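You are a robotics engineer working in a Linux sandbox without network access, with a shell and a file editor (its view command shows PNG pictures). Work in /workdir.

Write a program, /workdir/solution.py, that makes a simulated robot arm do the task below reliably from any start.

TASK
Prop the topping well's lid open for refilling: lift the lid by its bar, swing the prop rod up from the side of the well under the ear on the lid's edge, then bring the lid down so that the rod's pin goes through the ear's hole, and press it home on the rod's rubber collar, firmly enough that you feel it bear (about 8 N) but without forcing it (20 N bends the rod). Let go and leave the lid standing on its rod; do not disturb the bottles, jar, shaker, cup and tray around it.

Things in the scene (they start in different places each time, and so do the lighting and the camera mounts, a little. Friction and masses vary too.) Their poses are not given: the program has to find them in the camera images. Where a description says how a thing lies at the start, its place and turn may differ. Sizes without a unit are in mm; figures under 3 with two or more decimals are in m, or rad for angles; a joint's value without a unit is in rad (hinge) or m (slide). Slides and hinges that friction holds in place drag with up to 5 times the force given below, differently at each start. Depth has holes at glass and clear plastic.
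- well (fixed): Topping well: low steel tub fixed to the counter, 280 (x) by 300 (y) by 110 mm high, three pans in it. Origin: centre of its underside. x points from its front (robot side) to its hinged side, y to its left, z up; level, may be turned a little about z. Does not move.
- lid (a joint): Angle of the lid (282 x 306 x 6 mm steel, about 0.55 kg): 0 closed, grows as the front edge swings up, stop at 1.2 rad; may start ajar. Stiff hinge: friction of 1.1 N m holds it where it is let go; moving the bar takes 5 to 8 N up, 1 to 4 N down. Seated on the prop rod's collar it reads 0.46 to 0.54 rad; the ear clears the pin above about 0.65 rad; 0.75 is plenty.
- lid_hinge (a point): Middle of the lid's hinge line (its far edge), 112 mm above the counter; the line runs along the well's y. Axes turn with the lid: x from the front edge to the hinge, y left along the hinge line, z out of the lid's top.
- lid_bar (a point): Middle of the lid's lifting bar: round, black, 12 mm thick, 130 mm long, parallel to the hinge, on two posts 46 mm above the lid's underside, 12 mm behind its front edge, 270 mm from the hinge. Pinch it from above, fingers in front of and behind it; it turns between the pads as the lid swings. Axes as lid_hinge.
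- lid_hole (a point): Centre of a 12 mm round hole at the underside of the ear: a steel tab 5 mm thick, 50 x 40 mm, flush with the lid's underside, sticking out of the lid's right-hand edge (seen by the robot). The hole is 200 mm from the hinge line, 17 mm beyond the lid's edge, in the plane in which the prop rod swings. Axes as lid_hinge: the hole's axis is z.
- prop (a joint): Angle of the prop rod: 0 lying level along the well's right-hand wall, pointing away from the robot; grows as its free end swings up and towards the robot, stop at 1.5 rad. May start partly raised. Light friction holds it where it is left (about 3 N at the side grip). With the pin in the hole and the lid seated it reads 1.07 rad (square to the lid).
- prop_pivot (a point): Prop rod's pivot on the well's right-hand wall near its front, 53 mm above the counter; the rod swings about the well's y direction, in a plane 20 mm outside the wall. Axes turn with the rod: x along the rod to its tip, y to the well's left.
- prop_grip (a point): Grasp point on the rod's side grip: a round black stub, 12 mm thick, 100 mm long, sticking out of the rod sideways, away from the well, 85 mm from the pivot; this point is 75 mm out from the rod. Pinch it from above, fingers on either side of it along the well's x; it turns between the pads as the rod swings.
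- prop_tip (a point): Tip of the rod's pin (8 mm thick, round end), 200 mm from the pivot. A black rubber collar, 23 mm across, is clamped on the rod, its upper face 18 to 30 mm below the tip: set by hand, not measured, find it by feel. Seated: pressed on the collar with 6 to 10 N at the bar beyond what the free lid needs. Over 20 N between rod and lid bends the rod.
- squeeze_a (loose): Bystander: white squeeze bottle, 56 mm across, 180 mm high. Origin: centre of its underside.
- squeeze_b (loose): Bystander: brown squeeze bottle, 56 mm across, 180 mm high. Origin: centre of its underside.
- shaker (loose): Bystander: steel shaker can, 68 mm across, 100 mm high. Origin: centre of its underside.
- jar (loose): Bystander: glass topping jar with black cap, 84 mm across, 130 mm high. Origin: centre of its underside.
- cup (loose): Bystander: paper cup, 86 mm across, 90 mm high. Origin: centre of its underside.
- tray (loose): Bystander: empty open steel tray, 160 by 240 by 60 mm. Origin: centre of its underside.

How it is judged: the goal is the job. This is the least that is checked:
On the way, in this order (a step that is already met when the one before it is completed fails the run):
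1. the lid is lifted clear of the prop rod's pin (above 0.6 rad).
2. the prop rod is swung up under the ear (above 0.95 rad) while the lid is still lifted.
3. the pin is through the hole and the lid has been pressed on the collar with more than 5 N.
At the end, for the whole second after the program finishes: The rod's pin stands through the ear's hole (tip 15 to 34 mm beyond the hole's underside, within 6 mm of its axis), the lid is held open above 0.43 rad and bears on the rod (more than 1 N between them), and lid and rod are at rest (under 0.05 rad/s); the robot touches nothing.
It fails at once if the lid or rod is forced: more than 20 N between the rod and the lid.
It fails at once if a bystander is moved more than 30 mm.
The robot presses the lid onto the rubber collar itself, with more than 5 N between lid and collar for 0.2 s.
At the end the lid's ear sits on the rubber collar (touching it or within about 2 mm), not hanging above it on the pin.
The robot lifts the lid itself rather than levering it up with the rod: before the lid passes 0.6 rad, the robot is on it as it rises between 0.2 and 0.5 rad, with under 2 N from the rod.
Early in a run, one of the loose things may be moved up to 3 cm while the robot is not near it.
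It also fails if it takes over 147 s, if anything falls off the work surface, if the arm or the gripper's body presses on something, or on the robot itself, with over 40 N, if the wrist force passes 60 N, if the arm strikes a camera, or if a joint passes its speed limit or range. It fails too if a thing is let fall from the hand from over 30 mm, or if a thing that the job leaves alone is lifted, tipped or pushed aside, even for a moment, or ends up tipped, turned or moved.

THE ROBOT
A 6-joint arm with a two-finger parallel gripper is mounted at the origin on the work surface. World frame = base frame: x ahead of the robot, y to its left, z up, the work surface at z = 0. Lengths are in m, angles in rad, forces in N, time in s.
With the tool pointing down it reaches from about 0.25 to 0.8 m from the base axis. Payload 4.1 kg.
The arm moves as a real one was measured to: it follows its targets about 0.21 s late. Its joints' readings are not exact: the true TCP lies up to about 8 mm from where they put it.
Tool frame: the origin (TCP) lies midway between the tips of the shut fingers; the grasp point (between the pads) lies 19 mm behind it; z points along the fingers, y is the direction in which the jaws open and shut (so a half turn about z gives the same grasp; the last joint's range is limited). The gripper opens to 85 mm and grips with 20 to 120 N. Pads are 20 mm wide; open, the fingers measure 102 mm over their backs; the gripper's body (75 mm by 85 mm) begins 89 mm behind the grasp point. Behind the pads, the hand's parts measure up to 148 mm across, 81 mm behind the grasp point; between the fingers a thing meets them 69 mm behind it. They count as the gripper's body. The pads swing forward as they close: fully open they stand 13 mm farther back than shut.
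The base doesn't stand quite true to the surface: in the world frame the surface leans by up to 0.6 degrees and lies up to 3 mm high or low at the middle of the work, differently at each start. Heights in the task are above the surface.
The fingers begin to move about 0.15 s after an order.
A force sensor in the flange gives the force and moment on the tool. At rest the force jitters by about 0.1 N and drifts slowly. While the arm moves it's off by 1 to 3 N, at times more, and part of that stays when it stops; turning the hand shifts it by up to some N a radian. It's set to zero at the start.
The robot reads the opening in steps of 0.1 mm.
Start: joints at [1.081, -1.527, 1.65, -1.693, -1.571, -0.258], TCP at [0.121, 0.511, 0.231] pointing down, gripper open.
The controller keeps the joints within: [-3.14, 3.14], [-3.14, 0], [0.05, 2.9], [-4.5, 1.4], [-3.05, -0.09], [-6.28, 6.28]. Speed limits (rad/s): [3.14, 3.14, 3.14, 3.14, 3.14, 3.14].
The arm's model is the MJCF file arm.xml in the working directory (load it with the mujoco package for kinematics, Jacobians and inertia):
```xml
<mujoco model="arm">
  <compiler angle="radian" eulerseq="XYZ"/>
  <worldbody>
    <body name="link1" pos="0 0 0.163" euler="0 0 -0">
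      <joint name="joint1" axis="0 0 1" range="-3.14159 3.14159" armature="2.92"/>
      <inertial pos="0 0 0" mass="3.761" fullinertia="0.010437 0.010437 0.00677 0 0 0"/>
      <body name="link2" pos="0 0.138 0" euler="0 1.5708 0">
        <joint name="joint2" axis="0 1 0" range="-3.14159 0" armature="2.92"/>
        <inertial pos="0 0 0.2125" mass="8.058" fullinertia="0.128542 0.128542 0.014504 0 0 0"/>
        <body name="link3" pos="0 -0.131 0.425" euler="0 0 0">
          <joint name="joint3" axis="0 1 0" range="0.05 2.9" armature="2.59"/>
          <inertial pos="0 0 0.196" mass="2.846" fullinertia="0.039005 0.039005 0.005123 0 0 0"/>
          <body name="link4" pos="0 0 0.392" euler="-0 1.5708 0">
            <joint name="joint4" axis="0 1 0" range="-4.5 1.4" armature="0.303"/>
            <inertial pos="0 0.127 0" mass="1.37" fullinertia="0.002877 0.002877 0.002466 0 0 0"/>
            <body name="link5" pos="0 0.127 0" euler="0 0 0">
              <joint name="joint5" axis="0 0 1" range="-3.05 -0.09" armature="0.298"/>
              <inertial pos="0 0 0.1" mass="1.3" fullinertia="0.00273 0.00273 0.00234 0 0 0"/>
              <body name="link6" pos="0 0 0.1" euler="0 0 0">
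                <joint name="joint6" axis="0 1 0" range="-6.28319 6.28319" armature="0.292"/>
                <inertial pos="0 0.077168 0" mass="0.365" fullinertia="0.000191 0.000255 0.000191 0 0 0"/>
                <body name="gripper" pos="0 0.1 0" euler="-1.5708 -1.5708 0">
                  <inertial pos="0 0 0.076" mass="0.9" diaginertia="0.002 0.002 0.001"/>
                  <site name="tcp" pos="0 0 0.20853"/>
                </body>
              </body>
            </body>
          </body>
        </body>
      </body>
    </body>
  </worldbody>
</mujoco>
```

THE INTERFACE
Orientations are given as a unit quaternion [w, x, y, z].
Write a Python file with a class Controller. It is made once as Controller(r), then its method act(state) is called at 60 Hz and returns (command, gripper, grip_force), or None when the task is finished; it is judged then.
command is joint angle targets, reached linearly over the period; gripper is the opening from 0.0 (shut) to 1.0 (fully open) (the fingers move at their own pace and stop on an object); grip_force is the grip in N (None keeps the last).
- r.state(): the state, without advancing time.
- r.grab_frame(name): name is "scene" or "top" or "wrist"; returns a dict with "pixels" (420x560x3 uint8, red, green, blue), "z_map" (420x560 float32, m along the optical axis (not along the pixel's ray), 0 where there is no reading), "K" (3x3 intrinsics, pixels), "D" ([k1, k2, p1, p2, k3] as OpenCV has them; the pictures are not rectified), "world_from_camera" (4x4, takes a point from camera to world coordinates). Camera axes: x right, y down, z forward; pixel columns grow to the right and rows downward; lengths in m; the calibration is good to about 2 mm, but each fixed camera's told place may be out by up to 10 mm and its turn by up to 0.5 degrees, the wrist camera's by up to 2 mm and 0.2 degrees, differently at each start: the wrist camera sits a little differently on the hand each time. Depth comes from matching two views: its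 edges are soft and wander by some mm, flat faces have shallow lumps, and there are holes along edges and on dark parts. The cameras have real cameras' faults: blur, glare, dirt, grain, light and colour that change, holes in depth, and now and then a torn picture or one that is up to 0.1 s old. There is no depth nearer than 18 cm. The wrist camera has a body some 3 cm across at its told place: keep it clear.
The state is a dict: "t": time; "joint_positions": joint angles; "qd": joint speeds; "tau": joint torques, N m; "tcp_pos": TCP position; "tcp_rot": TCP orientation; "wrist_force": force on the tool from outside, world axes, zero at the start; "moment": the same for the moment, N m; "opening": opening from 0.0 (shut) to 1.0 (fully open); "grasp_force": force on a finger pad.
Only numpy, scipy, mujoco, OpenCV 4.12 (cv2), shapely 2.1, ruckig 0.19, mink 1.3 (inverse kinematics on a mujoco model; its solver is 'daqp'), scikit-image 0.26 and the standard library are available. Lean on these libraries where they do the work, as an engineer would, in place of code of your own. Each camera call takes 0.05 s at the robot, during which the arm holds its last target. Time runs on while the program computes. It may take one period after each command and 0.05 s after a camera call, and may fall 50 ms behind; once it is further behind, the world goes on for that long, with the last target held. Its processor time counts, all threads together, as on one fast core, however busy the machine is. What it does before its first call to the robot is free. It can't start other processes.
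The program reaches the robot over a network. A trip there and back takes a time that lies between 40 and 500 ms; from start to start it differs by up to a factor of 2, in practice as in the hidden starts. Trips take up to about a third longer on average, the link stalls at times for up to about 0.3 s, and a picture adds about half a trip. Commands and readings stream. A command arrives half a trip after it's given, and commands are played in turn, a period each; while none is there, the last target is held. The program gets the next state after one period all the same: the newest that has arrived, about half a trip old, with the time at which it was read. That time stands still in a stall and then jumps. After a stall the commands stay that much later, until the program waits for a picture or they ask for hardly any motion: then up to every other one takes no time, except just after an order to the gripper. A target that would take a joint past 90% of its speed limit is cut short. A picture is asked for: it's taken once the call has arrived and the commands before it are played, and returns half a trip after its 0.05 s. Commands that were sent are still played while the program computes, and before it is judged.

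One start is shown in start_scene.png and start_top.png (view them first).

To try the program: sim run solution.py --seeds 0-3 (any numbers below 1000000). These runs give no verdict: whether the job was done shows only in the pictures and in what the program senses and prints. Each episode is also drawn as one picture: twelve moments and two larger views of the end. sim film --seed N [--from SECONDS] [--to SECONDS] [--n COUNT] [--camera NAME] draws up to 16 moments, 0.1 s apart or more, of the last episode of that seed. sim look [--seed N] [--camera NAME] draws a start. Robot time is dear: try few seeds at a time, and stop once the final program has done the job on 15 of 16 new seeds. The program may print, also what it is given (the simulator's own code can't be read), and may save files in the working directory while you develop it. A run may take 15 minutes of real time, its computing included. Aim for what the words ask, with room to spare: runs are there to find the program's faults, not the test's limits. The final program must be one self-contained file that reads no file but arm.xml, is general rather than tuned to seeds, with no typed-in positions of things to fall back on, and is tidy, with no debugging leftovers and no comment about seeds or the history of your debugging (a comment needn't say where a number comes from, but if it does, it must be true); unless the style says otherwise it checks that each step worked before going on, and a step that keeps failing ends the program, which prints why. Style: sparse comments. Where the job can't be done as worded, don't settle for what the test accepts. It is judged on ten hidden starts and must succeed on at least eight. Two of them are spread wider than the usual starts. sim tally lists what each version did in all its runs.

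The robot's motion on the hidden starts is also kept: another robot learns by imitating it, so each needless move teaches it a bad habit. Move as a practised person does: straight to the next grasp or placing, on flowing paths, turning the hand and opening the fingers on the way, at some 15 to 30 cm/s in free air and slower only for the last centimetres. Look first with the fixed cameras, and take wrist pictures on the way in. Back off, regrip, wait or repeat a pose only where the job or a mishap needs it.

View /workdir/start_scene.png

View /workdir/start_top.png

```bash
cd /workdir; ls -la; cat arm.xml | head -5; sim --help; sim run --help; sim look --help; sim film --help; nproc; python -V
```

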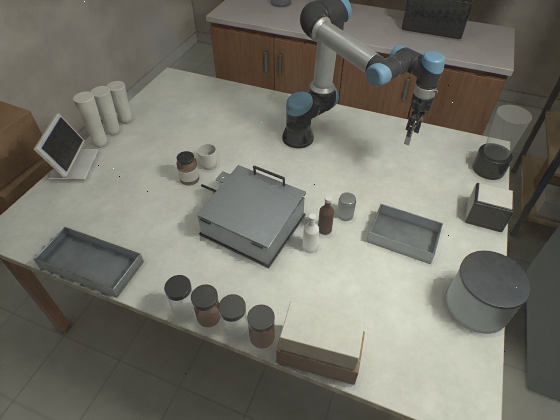

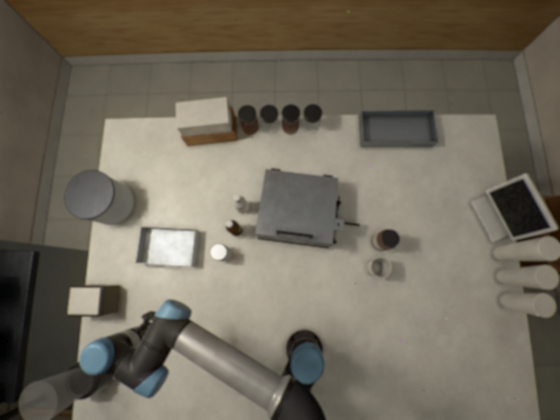

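```text
total 560
drwxr-xr-x  3 agent agent   4096 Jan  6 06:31 .
drwxr-xr-x 23 root  root    4096 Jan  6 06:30 ..
-rw-r--r--  1 agent agent   1909 Jan  1  1970 arm.xml
drwxr-xr-x  2 agent agent   4096 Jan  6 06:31 pics
-rw-r--r--  1 agent agent 303391 Jan  1  1970 start_scene.png
-rw-r--r--  1 agent agent 249583 Jan  1  1970 start_top.png
<mujoco model="arm">
  <compiler angle="radian" eulerseq="XYZ"/>
  <worldbody>
    <body name="link1" pos="0 0 0.163" euler="0 0 -0">
      <joint name="joint1" axis="0 0 1" range="-3.14159 3.14159" armature="2.92"/>
usage: sim [-h] {run,look,film,tally} ...

positional arguments:
  {run,look,film,tally}

options:
  -h, --help            show this help message and exit
usage: sim run [-h] [--seeds SEEDS] [--film] program

positional arguments:
  program

options:
  -h, --help     show this help message and exit
  --seeds SEEDS
  --film
usage: sim look [-h] [--seed SEED] [--camera CAMERA]

options:
  -h, --help       show this help message and exit
  --seed SEED
  --camera CAMERA
usage: sim film [-h] [--seed SEED] [--from START] [--to STOP] [--n N]
                [--camera CAMERA]

options:
  -h, --help       show this help message and exit
  --seed SEED
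  --from START
  --to STOP
  --n N
  --camera CAMERA
4
Python 3.13.15
```

```bash
cd /workdir; mkdir -p data; cat > grab.py <<'E'
import numpy as np, pickle, time, os, glob
class Controller:
    def __init__(s, r):
        s.r=r; d={}
        d['s0']=r.state()
        for n in ['top','scene','wrist','top','scene']:
            f=r.grab_frame(n); d.setdefault(n,[]).append(f); print(n, r.state()['t'], list(f.keys()))
        k=len(glob.glob('data/g*.pkl'))
        pickle.dump(d,open(f'data/g{k}_{os.getpid()}.pkl','wb'))
        print(d['s0'])
        for n in ['top','scene','wrist']:
            f=d[n][0]; print(n,f['K'],f['D'],f['world_from_camera'])
    def act(s,st): return None
E
sim run grab.py --seeds 0-5 | cut -c1-300 | head -150; ls data pics; sim look --seed 1 --camera wrist
```

```text
seed 0: ran (5.38 s)
  peaks (forces smoothed over 0.04 s; joint_speed as a share of its limit): {'wrist_N': 0.02, 'joint_speed': 0.0}
  printed:
    top 0.5667 ['pixels', 'z_map', 'K', 'D', 'world_from_camera']
    scene 1.3667 ['pixels', 'z_map', 'K', 'D', 'world_from_camera']
    wrist 2.1833 ['pixels', 'z_map', 'K', 'D', 'world_from_camera']
    top 3.0333 ['pixels', 'z_map', 'K', 'D', 'world_from_camera']
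    scene 3.825 ['pixels', 'z_map', 'K', 'D', 'world_from_camera']
    {'t': 0.0, 'joint_positions': array([ 1.0809  , -1.527096,  1.649604, -1.6932  , -1.5708  , -0.258108]), 'qd': array([ 1.35468284e-03, -5.29369149e-04, -1.85943059e-03, -7.01348005e-04,
           -1.58725561e-03, -6.32775603e-05]), 'tau': array([ 4.43130607e-02, -2.50204535e+01, -2.28885594e+01, -2.54385173e+00,
           -1.14030791e-02,  2.00080237e-02]), 'tcp_pos': array([0.12060353, 0.51094501, 0.23115472]), 'tcp_rot': array([ 2.25429441e-05,  7.84129577e-01,  6.20597134e-01, -4.70766270e-05]), 'wrist_force': array([0., 0., 0.]), 'moment': array([-4.38849907e-05, -6.17475840e-04,  3.73517557e-04]), 'gr
    top [[291.75   0.   282.  ]
     [  0.   291.75 217.  ]
     [  0.     0.     1.  ]] [-0.0317  0.      0.      0.      0.    ] [[-0.01014441 -0.9845494   0.17481297  0.31457228]
     [-0.99994013  0.01070527  0.00226566  0.07214935]
     [-0.00410207 -0.17477952 -0.98459905  1.25622319]
     [ 0.          0.          0.          1.        ]]
    scene [[428.39125   0.      276.79625]
     [  0.      428.39125 189.97875]
     [  0.        0.        1.     ]] [0. 0. 0. 0. 0.] [[-0.39162698  0.66201737 -0.63903154  1.54121702]
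     [ 0.91999165  0.29351254 -0.25974172  0.5219273 ]
     [ 0.01561024 -0.68962555 -0.72399788  1.31570624]
     [ 0.          0.          0.          1.        ]]
    wrist [[340.2       0.      280.33125]
     [  0.      339.885   211.2325 ]
     [  0.        0.        1.     ]] [-0.05332  0.06138 -0.0001   0.00027 -0.02009] [[ 0.97329819 -0.2227033  -0.05562257  0.12088332]
     [-0.22954039 -0.94570775 -0.23010447  0.58254845]
     [-0.00135767  0.23672789 -0.97157504  0.41977718]
     [ 0.          0.          0.          1.        ]]
seed 1: ran (3.98 s)
  peaks (forces smoothed over 0.04 s; joint_speed as a share of its limit): {'wrist_N': 0.02, 'joint_speed': 0.0}
  printed:
    top 0.3667 ['pixels', 'z_map', 'K', 'D', 'world_from_camera']
    scene 0.9167 ['pixels', 'z_map', 'K', 'D', 'world_from_camera']
    wrist 1.425 ['pixels', 'z_map', 'K', 'D', 'world_from_camera']
    top 1.9917 ['pixels', 'z_map', 'K', 'D', 'world_from_camera']
    scene 2.525 ['pixels', 'z_map', 'K', 'D', 'world_from_camera']
    {'t': 0.0, 'joint_positions': array([ 1.0809  , -1.527096,  1.649604, -1.6932  , -1.5708  , -0.258096]), 'qd': array([-1.57413030e-04,  6.81539372e-05, -1.56397133e-03,  1.29391579e-04,
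            1.71896753e-03,  1.59837470e-03]), 'tau': array([ -0.2021907 , -24.71240761, -22.90362288,  -2.55201207,
             0.03644985,   0.04645798]), 'tcp_pos': array([0.12060353, 0.51094501, 0.23115472]), 'tcp_rot': array([ 2.25432266e-05,  7.84133301e-01,  6.20592430e-01, -4.70764917e-05]), 'wrist_force': array([0., 0., 0.]), 'moment': array([0.0071569 , 0.00477099, 0.0026968 ]), 'grasp_force': 0.0, 'ope
    top [[291.75   0.   282.  ]
     [  0.   291.75 217.  ]
     [  0.     0.     1.  ]] [-0.0317  0.      0.      0.      0.    ] [[-0.02009657 -0.98444917  0.17451633  0.30155722]
     [-0.99978459  0.02069337  0.00160056  0.09160314]
     [-0.005187   -0.17444658 -0.98465298  1.27371313]
     [ 0.          0.          0.          1.        ]]
    scene [[428.39125   0.      276.79625]
     [  0.      428.39125 189.97875]
     [  0.        0.        1.     ]] [0. 0. 0. 0. 0.] [[-0.37190087  0.65906694 -0.65369757  1.55639325]
     [ 0.92822275  0.27131988 -0.25453496  0.50743494]
     [ 0.00960557 -0.70143873 -0.71266503  1.26109671]
     [ 0.          0.          0.          1.        ]]
    wrist [[340.2       0.      280.33125]
     [  0.      339.885   211.2325 ]
     [  0.        0.        1.     ]] [-0.05332  0.06138 -0.0001   0.00027 -0.02009] [[ 0.97329813 -0.22270361 -0.0556225   0.12088362]
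     [-0.22954066 -0.94570773 -0.23010427  0.58254839]
     [-0.00135757  0.23672768 -0.97157509  0.4197746 ]
     [ 0.          0.          0.          1.        ]]
seed 2: ran (4.39 s)
  peaks (forces smoothed over 0.04 s; joint_speed as a share of its limit): {'wrist_N': 0.02, 'joint_speed': 0.0}
  printed:
    top 0.425 ['pixels', 'z_map', 'K', 'D', 'world_from_camera']
    scene 1.0333 ['pixels', 'z_map', 'K', 'D', 'world_from_camera']
    wrist 1.65 ['pixels', 'z_map', 'K', 'D', 'world_from_camera']
    top 2.2833 ['pixels', 'z_map', 'K', 'D', 'world_from_camera']
    scene 2.8833 ['pixels', 'z_map', 'K', 'D', 'world_from_camera']
    {'t': 0.0, 'joint_positions': array([ 1.0809  , -1.527096,  1.649604, -1.6932  , -1.5708  , -0.258096]), 'qd': array([-0.00049639, -0.00070555,  0.00045671,  0.0006219 ,  0.00036375,
           -0.00141668]), 'tau': array([ 1.06257473e-01, -2.52160083e+01, -2.28803692e+01, -2.54114719e+00,
           -5.14893416e-03, -3.59494345e-02]), 'tcp_pos': array([0.12060353, 0.51094501, 0.23115472]), 'tcp_rot': array([ 2.25432266e-05,  7.84133301e-01,  6.20592430e-01, -4.70764917e-05]), 'wrist_force': array([0., 0., 0.]), 'moment': array([-0.00010987,  0.00103974,  0.00078406]), 'grasp_force': 
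    top [[291.75   0.   282.  ]
     [  0.   291.75 217.  ]
     [  0.     0.     1.  ]] [-0.0317  0.      0.      0.      0.    ] [[ 0.01127683 -0.98329621  0.18166286  0.30353017]
     [-0.99974096 -0.01467887 -0.01739359  0.09656536]
     [ 0.01976966 -0.18141966 -0.98320703  1.28260927]
     [ 0.          0.          0.          1.        ]]
    scene [[428.39125   0.      276.79625]
     [  0.      428.39125 189.97875]
     [  0.        0.        1.     ]] [0. 0. 0. 0. 0.] [[-0.38574419  0.66763983 -0.63675622  1.55613225]
     [ 0.92257312  0.27332504 -0.27230915  0.53103289]
     [-0.00776301 -0.69249584 -0.7213801   1.29601774]
     [ 0.          0.          0.          1.        ]]
    wrist [[340.2       0.      280.33125]
     [  0.      339.885   211.2325 ]
     [  0.        0.        1.     ]] [-0.05332  0.06138 -0.0001   0.00027 -0.02009] [[ 0.97329818 -0.22270339 -0.05562248  0.12088656]
     [-0.22954045 -0.94570776 -0.23010434  0.58255088]
     [-0.0013576   0.23672774 -0.97157508  0.4197726 ]
     [ 0.          0.          0.          1.        ]]
seed 3: ran (3.88 s)
  peaks (forces smoothed over 0.04 s; joint_speed as a share of its limit): {'wrist_N': 0.02, 'joint_speed': 0.0}
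  printed:
    top 0.35 ['pixels', 'z_map', 'K', 'D', 'world_from_camera']
    scene 0.875 ['pixels', 'z_map', 'K', 'D', 'world_from_camera']
    wrist 1.4083 ['pixels', 'z_map', 'K', 'D', 'world_from_camera']
    top 1.925 ['pixels', 'z_map', 'K', 'D', 'world_from_camera']
    scene 2.4 ['pixels', 'z_map', 'K', 'D', 'world_from_camera']
    {'t': 0.0, 'joint_positions': array([ 1.0809  , -1.527096,  1.649604, -1.6932  , -1.5708  , -0.258096]), 'qd': array([-0.00110407,  0.00056153,  0.0002909 ,  0.00087256, -0.00046371,
           -0.00089177]), 'tau': array([ 2.95909787e-01, -2.52988933e+01, -2.28903279e+01, -2.48460429e+00,
            3.37980582e-02, -7.10113792e-03]), 'tcp_pos': array([0.12060353, 0.51094501, 0.23115472]), 'tcp_rot': array([ 2.25432266e-05,  7.84133301e-01,  6.20592430e-01, -4.70764917e-05]), 'wrist_force': array([0., 0., 0.]), 'moment': array([-0.00563423,  0.00088247,  0.00429511]), 'grasp_force': 
    top [[291.75   0.   282.  ]
     [  0.   291.75 217.  ]
     [  0.     0.     1.  ]] [-0.0317  0.      0.      0.      0.    ] [[ 0.02338011 -0.98702873  0.15883215  0.30670629]
     [-0.99970107 -0.02194618  0.01077623  0.08603496]
     [-0.00715069 -0.15903662 -0.98724679  1.27704864]
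     [ 0.          0.          0.          1.        ]]
    scene [[428.39125   0.      276.79625]
     [  0.      428.39125 189.97875]
     [  0.        0.        1.     ]] [0. 0. 0. 0. 0.] [[-0.38739074  0.67345807 -0.62958926  1.54664143]
     [ 0.92187512  0.27657466 -0.27139035  0.52034709]
     [-0.00864158 -0.68553678 -0.72798671  1.30345155]
     [ 0.          0.          0.          1.        ]]
    wrist [[340.2       0.      280.33125]
     [  0.      339.885   211.2325 ]
     [  0.        0.        1.     ]] [-0.05332  0.06138 -0.0001   0.00027 -0.02009] [[ 0.97329814 -0.22270351 -0.05562255  0.1208844 ]
     [-0.22954058 -0.94570776 -0.23010421  0.58254926]
     [-0.00135766  0.23672764 -0.9715751   0.4197755 ]
     [ 0.          0.          0.          1.        ]]
seed 4: ran (4.38 s)
  peaks (forces smoothed over 0.04 s; joint_speed as a share of its limit): {'wrist_N': 0.03, 'joint_speed': 0.0}
  printed:
    top 0.4333 ['pixels', 'z_map', 'K', 'D', 'world_from_camera']
    scene 1.0333 ['pixels', 'z_map', 'K', 'D', 'world_from_camera']
    wrist 1.6417 ['pixels', 'z_map', 'K', 'D', 'world_from_camera']
    top 2.2667 ['pixels', 'z_map', 'K', 'D', 'world_from_camera']
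    scene 2.8917 ['pixels', 'z_map', 'K', 'D', 'world_from_camera']
    {'t': 0.0, 'joint_positions': array([ 1.0809  , -1.527096,  1.649604, -1.6932  , -1.5708  , -0.258096]), 'qd': array([-1.30495371e-04,  6.25974704e-04, -8.87094453e-04, -1.60524145e-04,
           -7.93704946e-04,  1.00282102e-05]), 'tau': array([ -0.1528835 , -24.79765591, -22.94169244,  -2.54078129,
            -0.05436162,  -0.02731678]), 'tcp_pos': array([0.12060353, 0.51094501, 0.23115472]), 'tcp_rot': array([ 2.25432266e-05,  7.84133301e-01,  6.20592430e-01, -4.70764917e-05]), 'wrist_force': array([0., 0., 0.]), 'moment': array([ 0.00099947, -0.00186934,  0.00874758]), 'grasp_force': 0.0, '
    top [[291.75   0.   282.  ]
     [  0.   291.75 217.  ]
     [  0.     0.     1.  ]] [-0.0317  0.      0.      0.      0.    ] [[ 0.01033566 -0.9835692   0.18023541  0.30186614]
     [-0.99984066 -0.00754185  0.01617927  0.08024451]
     [-0.01455412 -0.18037392 -0.98349043  1.27565568]
     [ 0.          0.          0.          1.        ]]
    scene [[428.39125   0.      276.79625]
     [  0.      428.39125 189.97875]
     [  0.        0.        1.     ]] [0. 0. 0. 0. 0.] [[-0.37647141  0.65236153 -0.65779458  1.56339051]
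     [ 0.92640983  0.26061827 -0.27174059  0.55015142]
     [-0.00583982 -0.71168993 -0.70246946  1.29362185]
     [ 0.          0.          0.          1.        ]]
    wrist [[340.2       0.      280.33125]
     [  0.      339.885   211.2325 ]
     [  0.        0.        1.     ]] [-0.05332  0.06138 -0.0001   0.00027 -0.02009] [[ 0.97329824 -0.22270313 -0.05562246  0.12088243]
     [-0.22954019 -0.94570779 -0.23010449  0.58254751]
     [-0.0013576   0.23672788 -0.97157504  0.41977429]
     [ 0.          0.          0.          1.        ]]
seed 5: ran (4.18 s)
  peaks (forces smoothed over 0.04 s; joint_speed as a share of its limit): {'wrist_N': 0.03, 'joint_speed': 0.0}
  printed:
    top 0.3917 ['pixels', 'z_map', 'K', 'D', 'world_from_camera']
    scene 0.9667 ['pixels', 'z_map', 'K', 'D', 'world_from_camera']
data:
g0_927.pkl
g1_929.pkl
g2_928.pkl
g3_932.pkl
g4_1875.pkl
g5_1929.pkl

pics:
picture: /workdir/pics/look_1.png
```

```bash
cd /workdir; cat > v1.py <<'E'
import pickle,glob,cv2,numpy as np
rows=[]
for p in sorted(glob.glob('data/g*.pkl')):
    d=pickle.load(open(p,'rb')); t=[]
    for n in ['top','scene']:
        f=d[n][0]; T=np.linalg.inv(f['world_from_camera']); c=T[:3,:3]@[.55,0,.08]+T[:3,3]; u=(f['K']@c/c[2]).astype(int)
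        sl=np.s_[u[1]-70:u[1]+70,u[0]-95:u[0]+95]
        z=f['z_map']; v,uu=np.mgrid[:420,:560]
        pts=cv2.undistortPoints(np.stack([uu,v],-1).reshape(-1,1,2).astype(float),f['K'],f['D']).reshape(420,560,2)
        P=np.dstack([pts*z[...,None],z])@f['world_from_camera'][:3,:3].T+f['world_from_camera'][:3,3]
        h=cv2.applyColorMap(np.clip((P[...,2]+.02)/.25*255,0,255).astype(np.uint8),cv2.COLORMAP_TURBO); h[z==0]=0
        t+= [cv2.resize(f['pixels'][sl][...,::-1],None,fx=2.5,fy=2.5,interpolation=cv2.INTER_CUBIC),cv2.resize(h[sl],None,fx=2.5,fy=2.5,interpolation=0)]
    rows.append(np.hstack(t))
cv2.imwrite('a.png',np.vstack(rows[:3]));cv2.imwrite('b.png',np.vstack(rows[3:]))
E
python v1.py
```

View /workdir/a.png

View /workdir/b.png

View /workdir/pics/look_1.png

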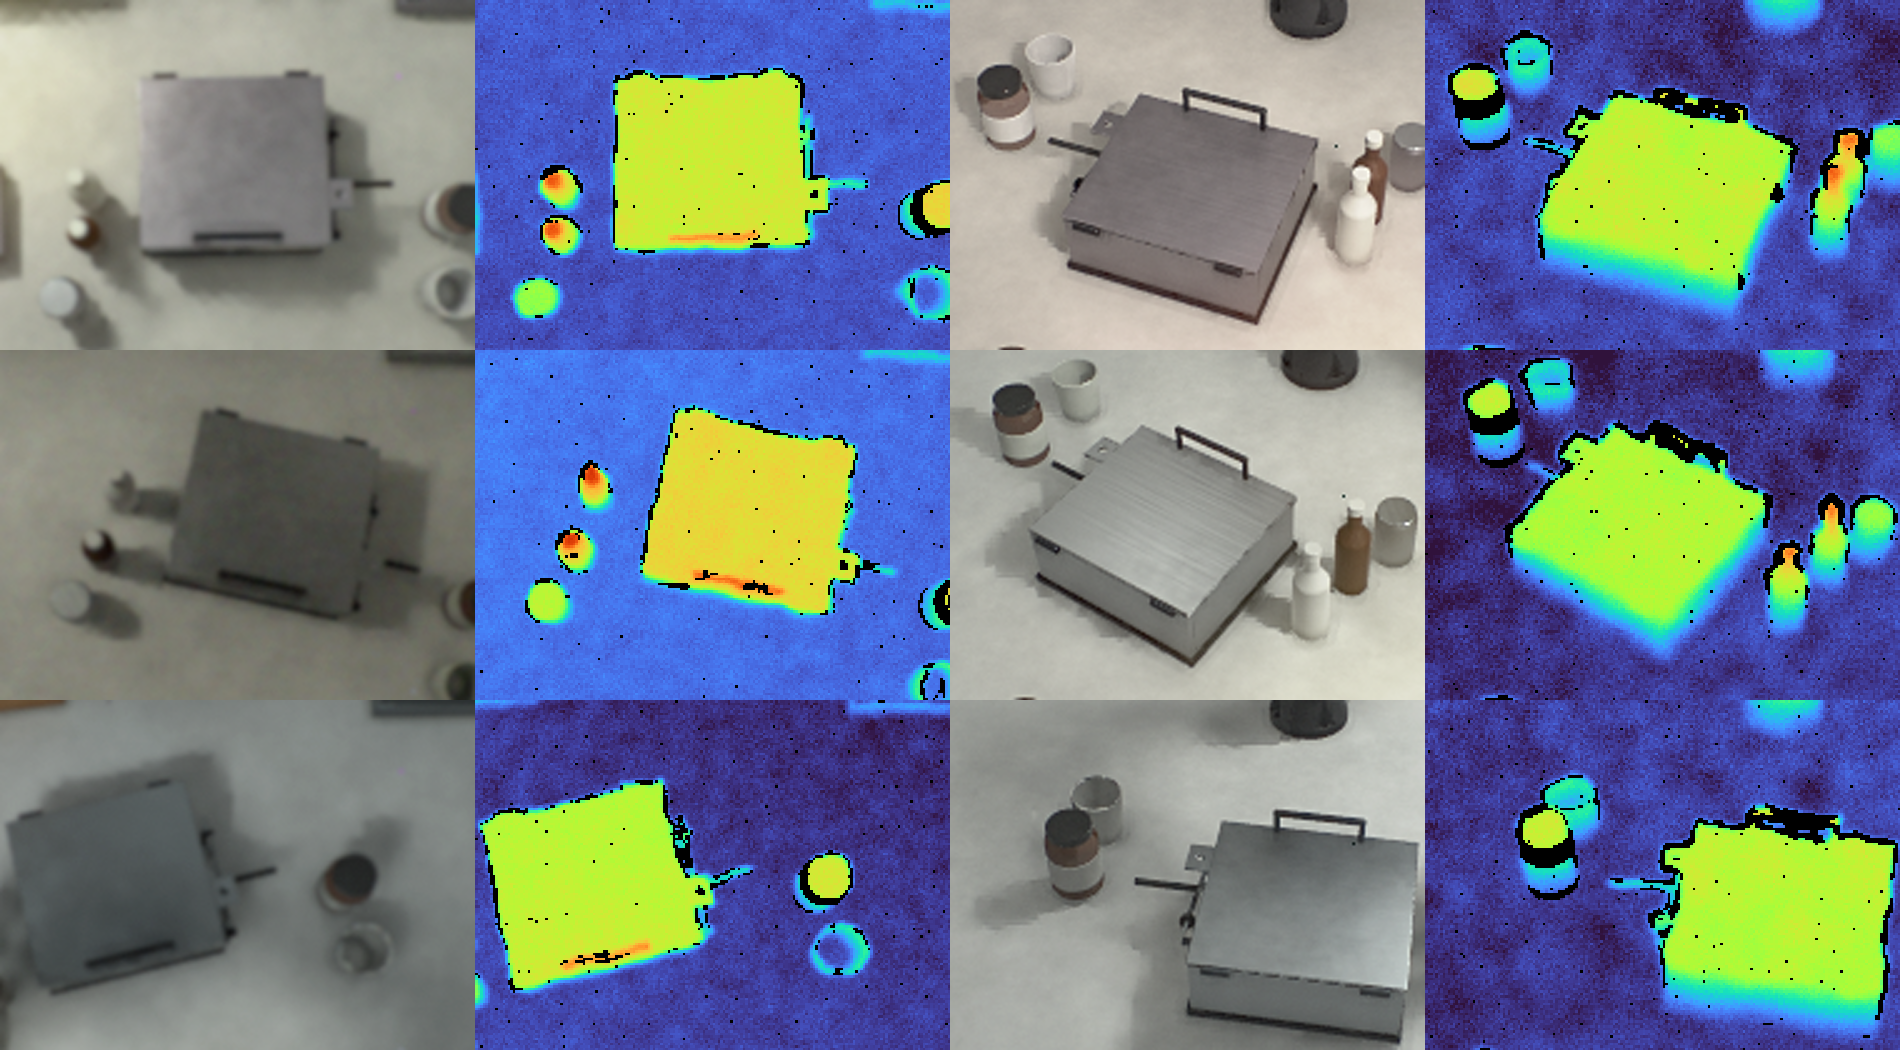

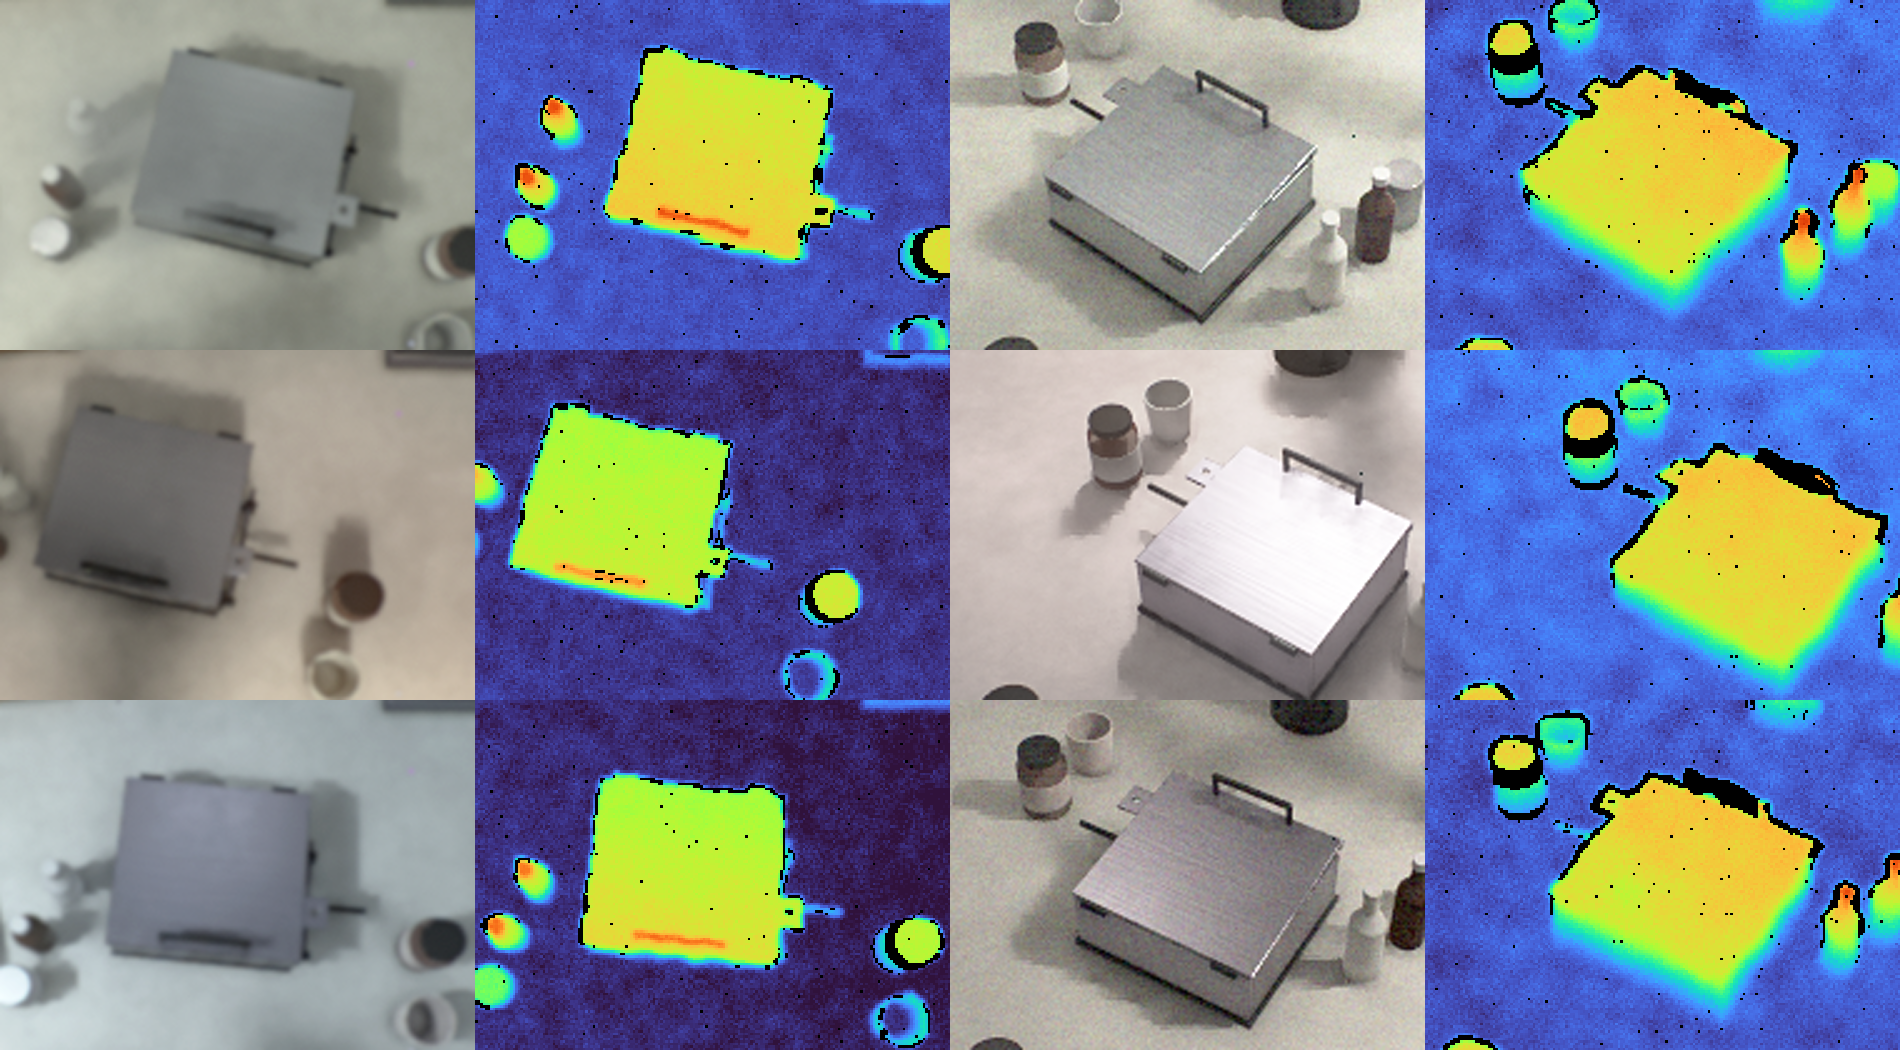

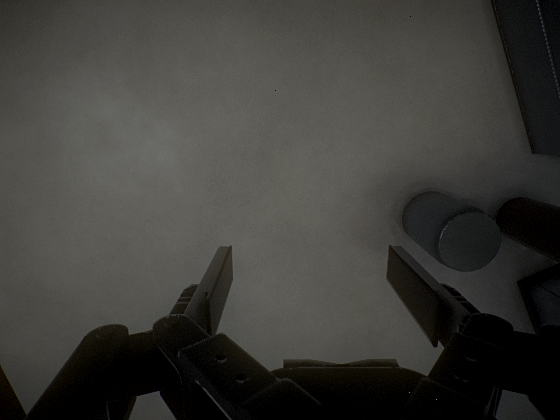

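```bash
cd /workdir; cat > base.py <<'E'
import cv2, mink, mujoco, numpy as np
from scipy.spatial.transform import Rotation as Rot
cv2.setNumThreads(1)
def cloud(f, step=1):
    v,u=np.mgrid[:420:step,:560:step]
    z=f['z_map'][::step,::step]
    rays=cv2.undistortPoints(np.stack([u,v],-1).reshape(-1,1,2).astype(np.float32),f['K'],f['D']).reshape(*z.shape,2)
    T=f['world_from_camera']
    P=np.dstack([rays*z[...,None],z])@T[:3,:3].T+T[:3,3]
    P[z==0]=np.nan
    return P
def fit_plane(P,tols):
    keep=np.ones(len(P),bool); A=np.c_[P[:,:2],np.ones(len(P))]
    for t in tols:
        c=np.linalg.lstsq(A[keep],P[keep,2],rcond=None)[0]
        keep=np.abs(A@c-P[:,2])<t
    return c,keep
def coarse(f):
    P=cloud(f)
    with np.errstate(invalid='ignore'):
        near=(np.hypot(P[...,0],P[...,1])<.95)&(P[...,0]>.15)
        c,_=fit_plane(P[near&(abs(P[...,2])<.035)][::5],(.015,.008,.006))
        P[...,2]-=P[...,:2]@c[:2]+c[2]
        m=(near&(P[...,2]>.085)&(P[...,2]<.30)).astype(np.uint8)
    m=cv2.morphologyEx(m,cv2.MORPH_CLOSE,np.ones((2,2)))
    m=cv2.morphologyEx(m,cv2.MORPH_OPEN,cv2.getStructuringElement(cv2.MORPH_ELLIPSE,(19,19)))
    n,lab=cv2.connectedComponents(m); out=[]
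    for k in range(1,n):
        Q=P[lab==k]; Q=Q[np.isfinite(Q[:,0])]
        pl,keep=fit_plane(Q,(.02,.01,.007)); Q=Q[keep]
        (x,y),(w,h),a=cv2.minAreaRect(Q[:,:2].astype(np.float32))
        a=np.radians(a); 
        if a>np.pi/4: a-=np.pi/2; w,h=h,w
        ang=np.arctan(-pl[:2]@[np.cos(a),np.sin(a)])
        out.append((abs(w-.282)+abs(h-.306),x,y,a,ang,w,h,pl@[x,y,1]))
    return min(out)
class Arm:
    def __init__(s,q):
        s.m=mujoco.MjModel.from_xml_path('arm.xml'); s.c=mink.Configuration(s.m); s.c.update(q)
        s.t=mink.FrameTask('tcp','site',1.,1.)
    def ik(s,p,R,n=2):
        s.t.set_target(mink.SE3.from_rotation_and_translation(mink.SO3.from_matrix(R),p))
        for _ in range(n): s.c.integrate_inplace(mink.solve_ik(s.c,[s.t],1.,'daqp',1e-8),1.)
        return s.c.q
E
python - <<'E'
from base import *
import pickle,glob,time
for p in sorted(glob.glob('data/g*.pkl')):
    d=pickle.load(open(p,'rb'))
    for f in d['top']:
        t=time.time();print(np.round(coarse(f),3),time.time()-t)
a=Arm(d['s0']['joint_positions']);R=Rot.from_quat(d['s0']['tcp_rot'],scalar_first=True).as_matrix()
t=time.time()
for i in range(100): q=a.ik(d['s0']['tcp_pos']+[.003*i,0,0],R)
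print((time.time()-t)/100,a.c.get_transform_frame_to_world('tcp','site').translation()-d['s0']['tcp_pos'])
T=d['wrist'][0]['world_from_camera'];print(R.T@T[:3,:3],R.T@(T[:3,3]-d['s0']['tcp_pos']))
E
cat base.py > ex1.py; cat >> ex1.py <<'E'
import pickle,os
class Controller:
    def __init__(s,r):
        s.r=r; s.st=r.state(); s.arm=Arm(s.st['joint_positions']); s.g=s.run(); s.p=s.st['tcp_pos']; s.R=Rot.from_quat(s.st['tcp_rot'],scalar_first=True); s.o=1.
    def act(s,st):
        s.st=st; return next(s.g,None)
    def move(s,p,yaw,T,lift=0):
        y0=s.yaw
        for i in range(1,int(T*60)+1):
            u=i/int(T*60); u=u**3*(10-15*u+6*u*u)
            R=Rot.from_euler('xz',[np.pi,y0+(yaw-y0)*u]).as_matrix()
            q=s.arm.ik(s.p+(p-s.p)*u+[0,0,lift*np.sin(np.pi*u)],R); yield q,s.o,40
        s.p=p; s.yaw=yaw
        for i in range(20): yield q,s.o,40
    def run(s):
        d={'top':s.r.grab_frame('top'),'w':[]}
        _,x,y,a,ang,*_=coarse(d['top']); print(x,y,a,ang); d['c']=(x,y,a,ang)
        R=s.R.as_matrix(); s.yaw=np.arctan2(R[1,0],R[0,0])
        W=lambda *v: np.array([x,y,0])+Rot.from_euler('z',a).apply(v)
        for p,T,o in [(W(-.13,-.02,.24),3,.5),(W(-.035,-.245,.26),2,.5),(W(-.035,-.245,.16),1,.5)]:
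            s.o=o
            yield from s.move(p,a-np.pi/2,T,.04*(T>1))
            d['w'].append((s.r.grab_frame('wrist'),s.r.state()))
        print(s.st['joint_positions'])
        pickle.dump(d,open(f'data/e{x:.3f}.pkl','wb'))
E
sim run ex1.py --seeds 1-3
```

```text
[0.005 0.571 0.007 0.041 0.008 0.281 0.31  0.118] 0.07523798942565918
[0.006 0.571 0.007 0.033 0.005 0.28  0.31  0.118] 0.038321495056152344
[ 0.003  0.572 -0.057 -0.197  0.011  0.283  0.308  0.118] 0.03517556190490723
[ 0.008  0.571 -0.059 -0.199  0.009  0.279  0.311  0.119] 0.036271095275878906
[0.011 0.546 0.198 0.222 0.018 0.281 0.316 0.12 ] 0.03422951698303223
[0.02  0.543 0.195 0.202 0.016 0.278 0.321 0.12 ] 0.03509688377380371
[ 0.009  0.584 -0.018 -0.236  0.066  0.285  0.311  0.128] 0.03866910934448242
[ 0.013  0.582 -0.014 -0.203  0.069  0.287  0.314  0.128] 0.03479743003845215
[ 0.011  0.58   0.153 -0.2    0.038  0.278  0.313  0.123] 0.03416752815246582
[ 0.011  0.581  0.152 -0.208  0.036  0.278  0.312  0.123] 0.03467965126037598
[ 0.009  0.56   0.04  -0.11   0.089  0.283  0.315  0.131] 0.035843849182128906
[ 0.01   0.56   0.04  -0.121  0.089  0.281  0.316  0.131] 0.03399062156677246
0.0002748417854309082 [ 2.97000000e-01 -2.66283662e-11 -4.63238337e-11]
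[[ 1.82854692e-04 -9.71600018e-01 -2.36629185e-01]
 [ 9.99999093e-01  4.93460721e-04 -1.25340380e-03]
 [ 1.33457437e-03 -2.36628741e-01  9.71599227e-01]] [ 0.06973687 -0.01617821 -0.18862622]
seed 1: ran (10.48 s)
  peaks (forces smoothed over 0.04 s; joint_speed as a share of its limit): {'wrist_N': 0.59, 'joint_speed': 0.3}
  printed:
    0.5456834435462952 0.19838744401931763 0.22164775692662222 0.01759899685443429
    [-0.32364  -1.396896  1.663488 -1.836792 -1.5708    1.02552 ]
seed 2: ran (10.84 s)
  peaks (forces smoothed over 0.04 s; joint_speed as a share of its limit): {'wrist_N': 0.59, 'joint_speed': 0.36}
  printed:
    0.5724392533302307 -0.0572759211063385 -0.19653569580955854 0.01083767854531014
    [-0.772572 -1.396536  1.636788 -1.810596 -1.570788  0.994776]
seed 3: ran (10.32 s)
  peaks (forces smoothed over 0.04 s; joint_speed as a share of its limit): {'wrist_N': 0.6, 'joint_speed': 0.34}
  printed:
    0.5707037448883057 0.007271885871887207 0.040738154651914334 0.008364090594497891
    [-0.6396   -1.3326    1.575108 -1.812708 -1.5708    0.890472]
seed 1 drawn, picture: /workdir/pics/film_9_1.png
seed 2 drawn, picture: /workdir/pics/film_9_2.png
seed 3 drawn, picture: /workdir/pics/film_9_3.png
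3 run
```

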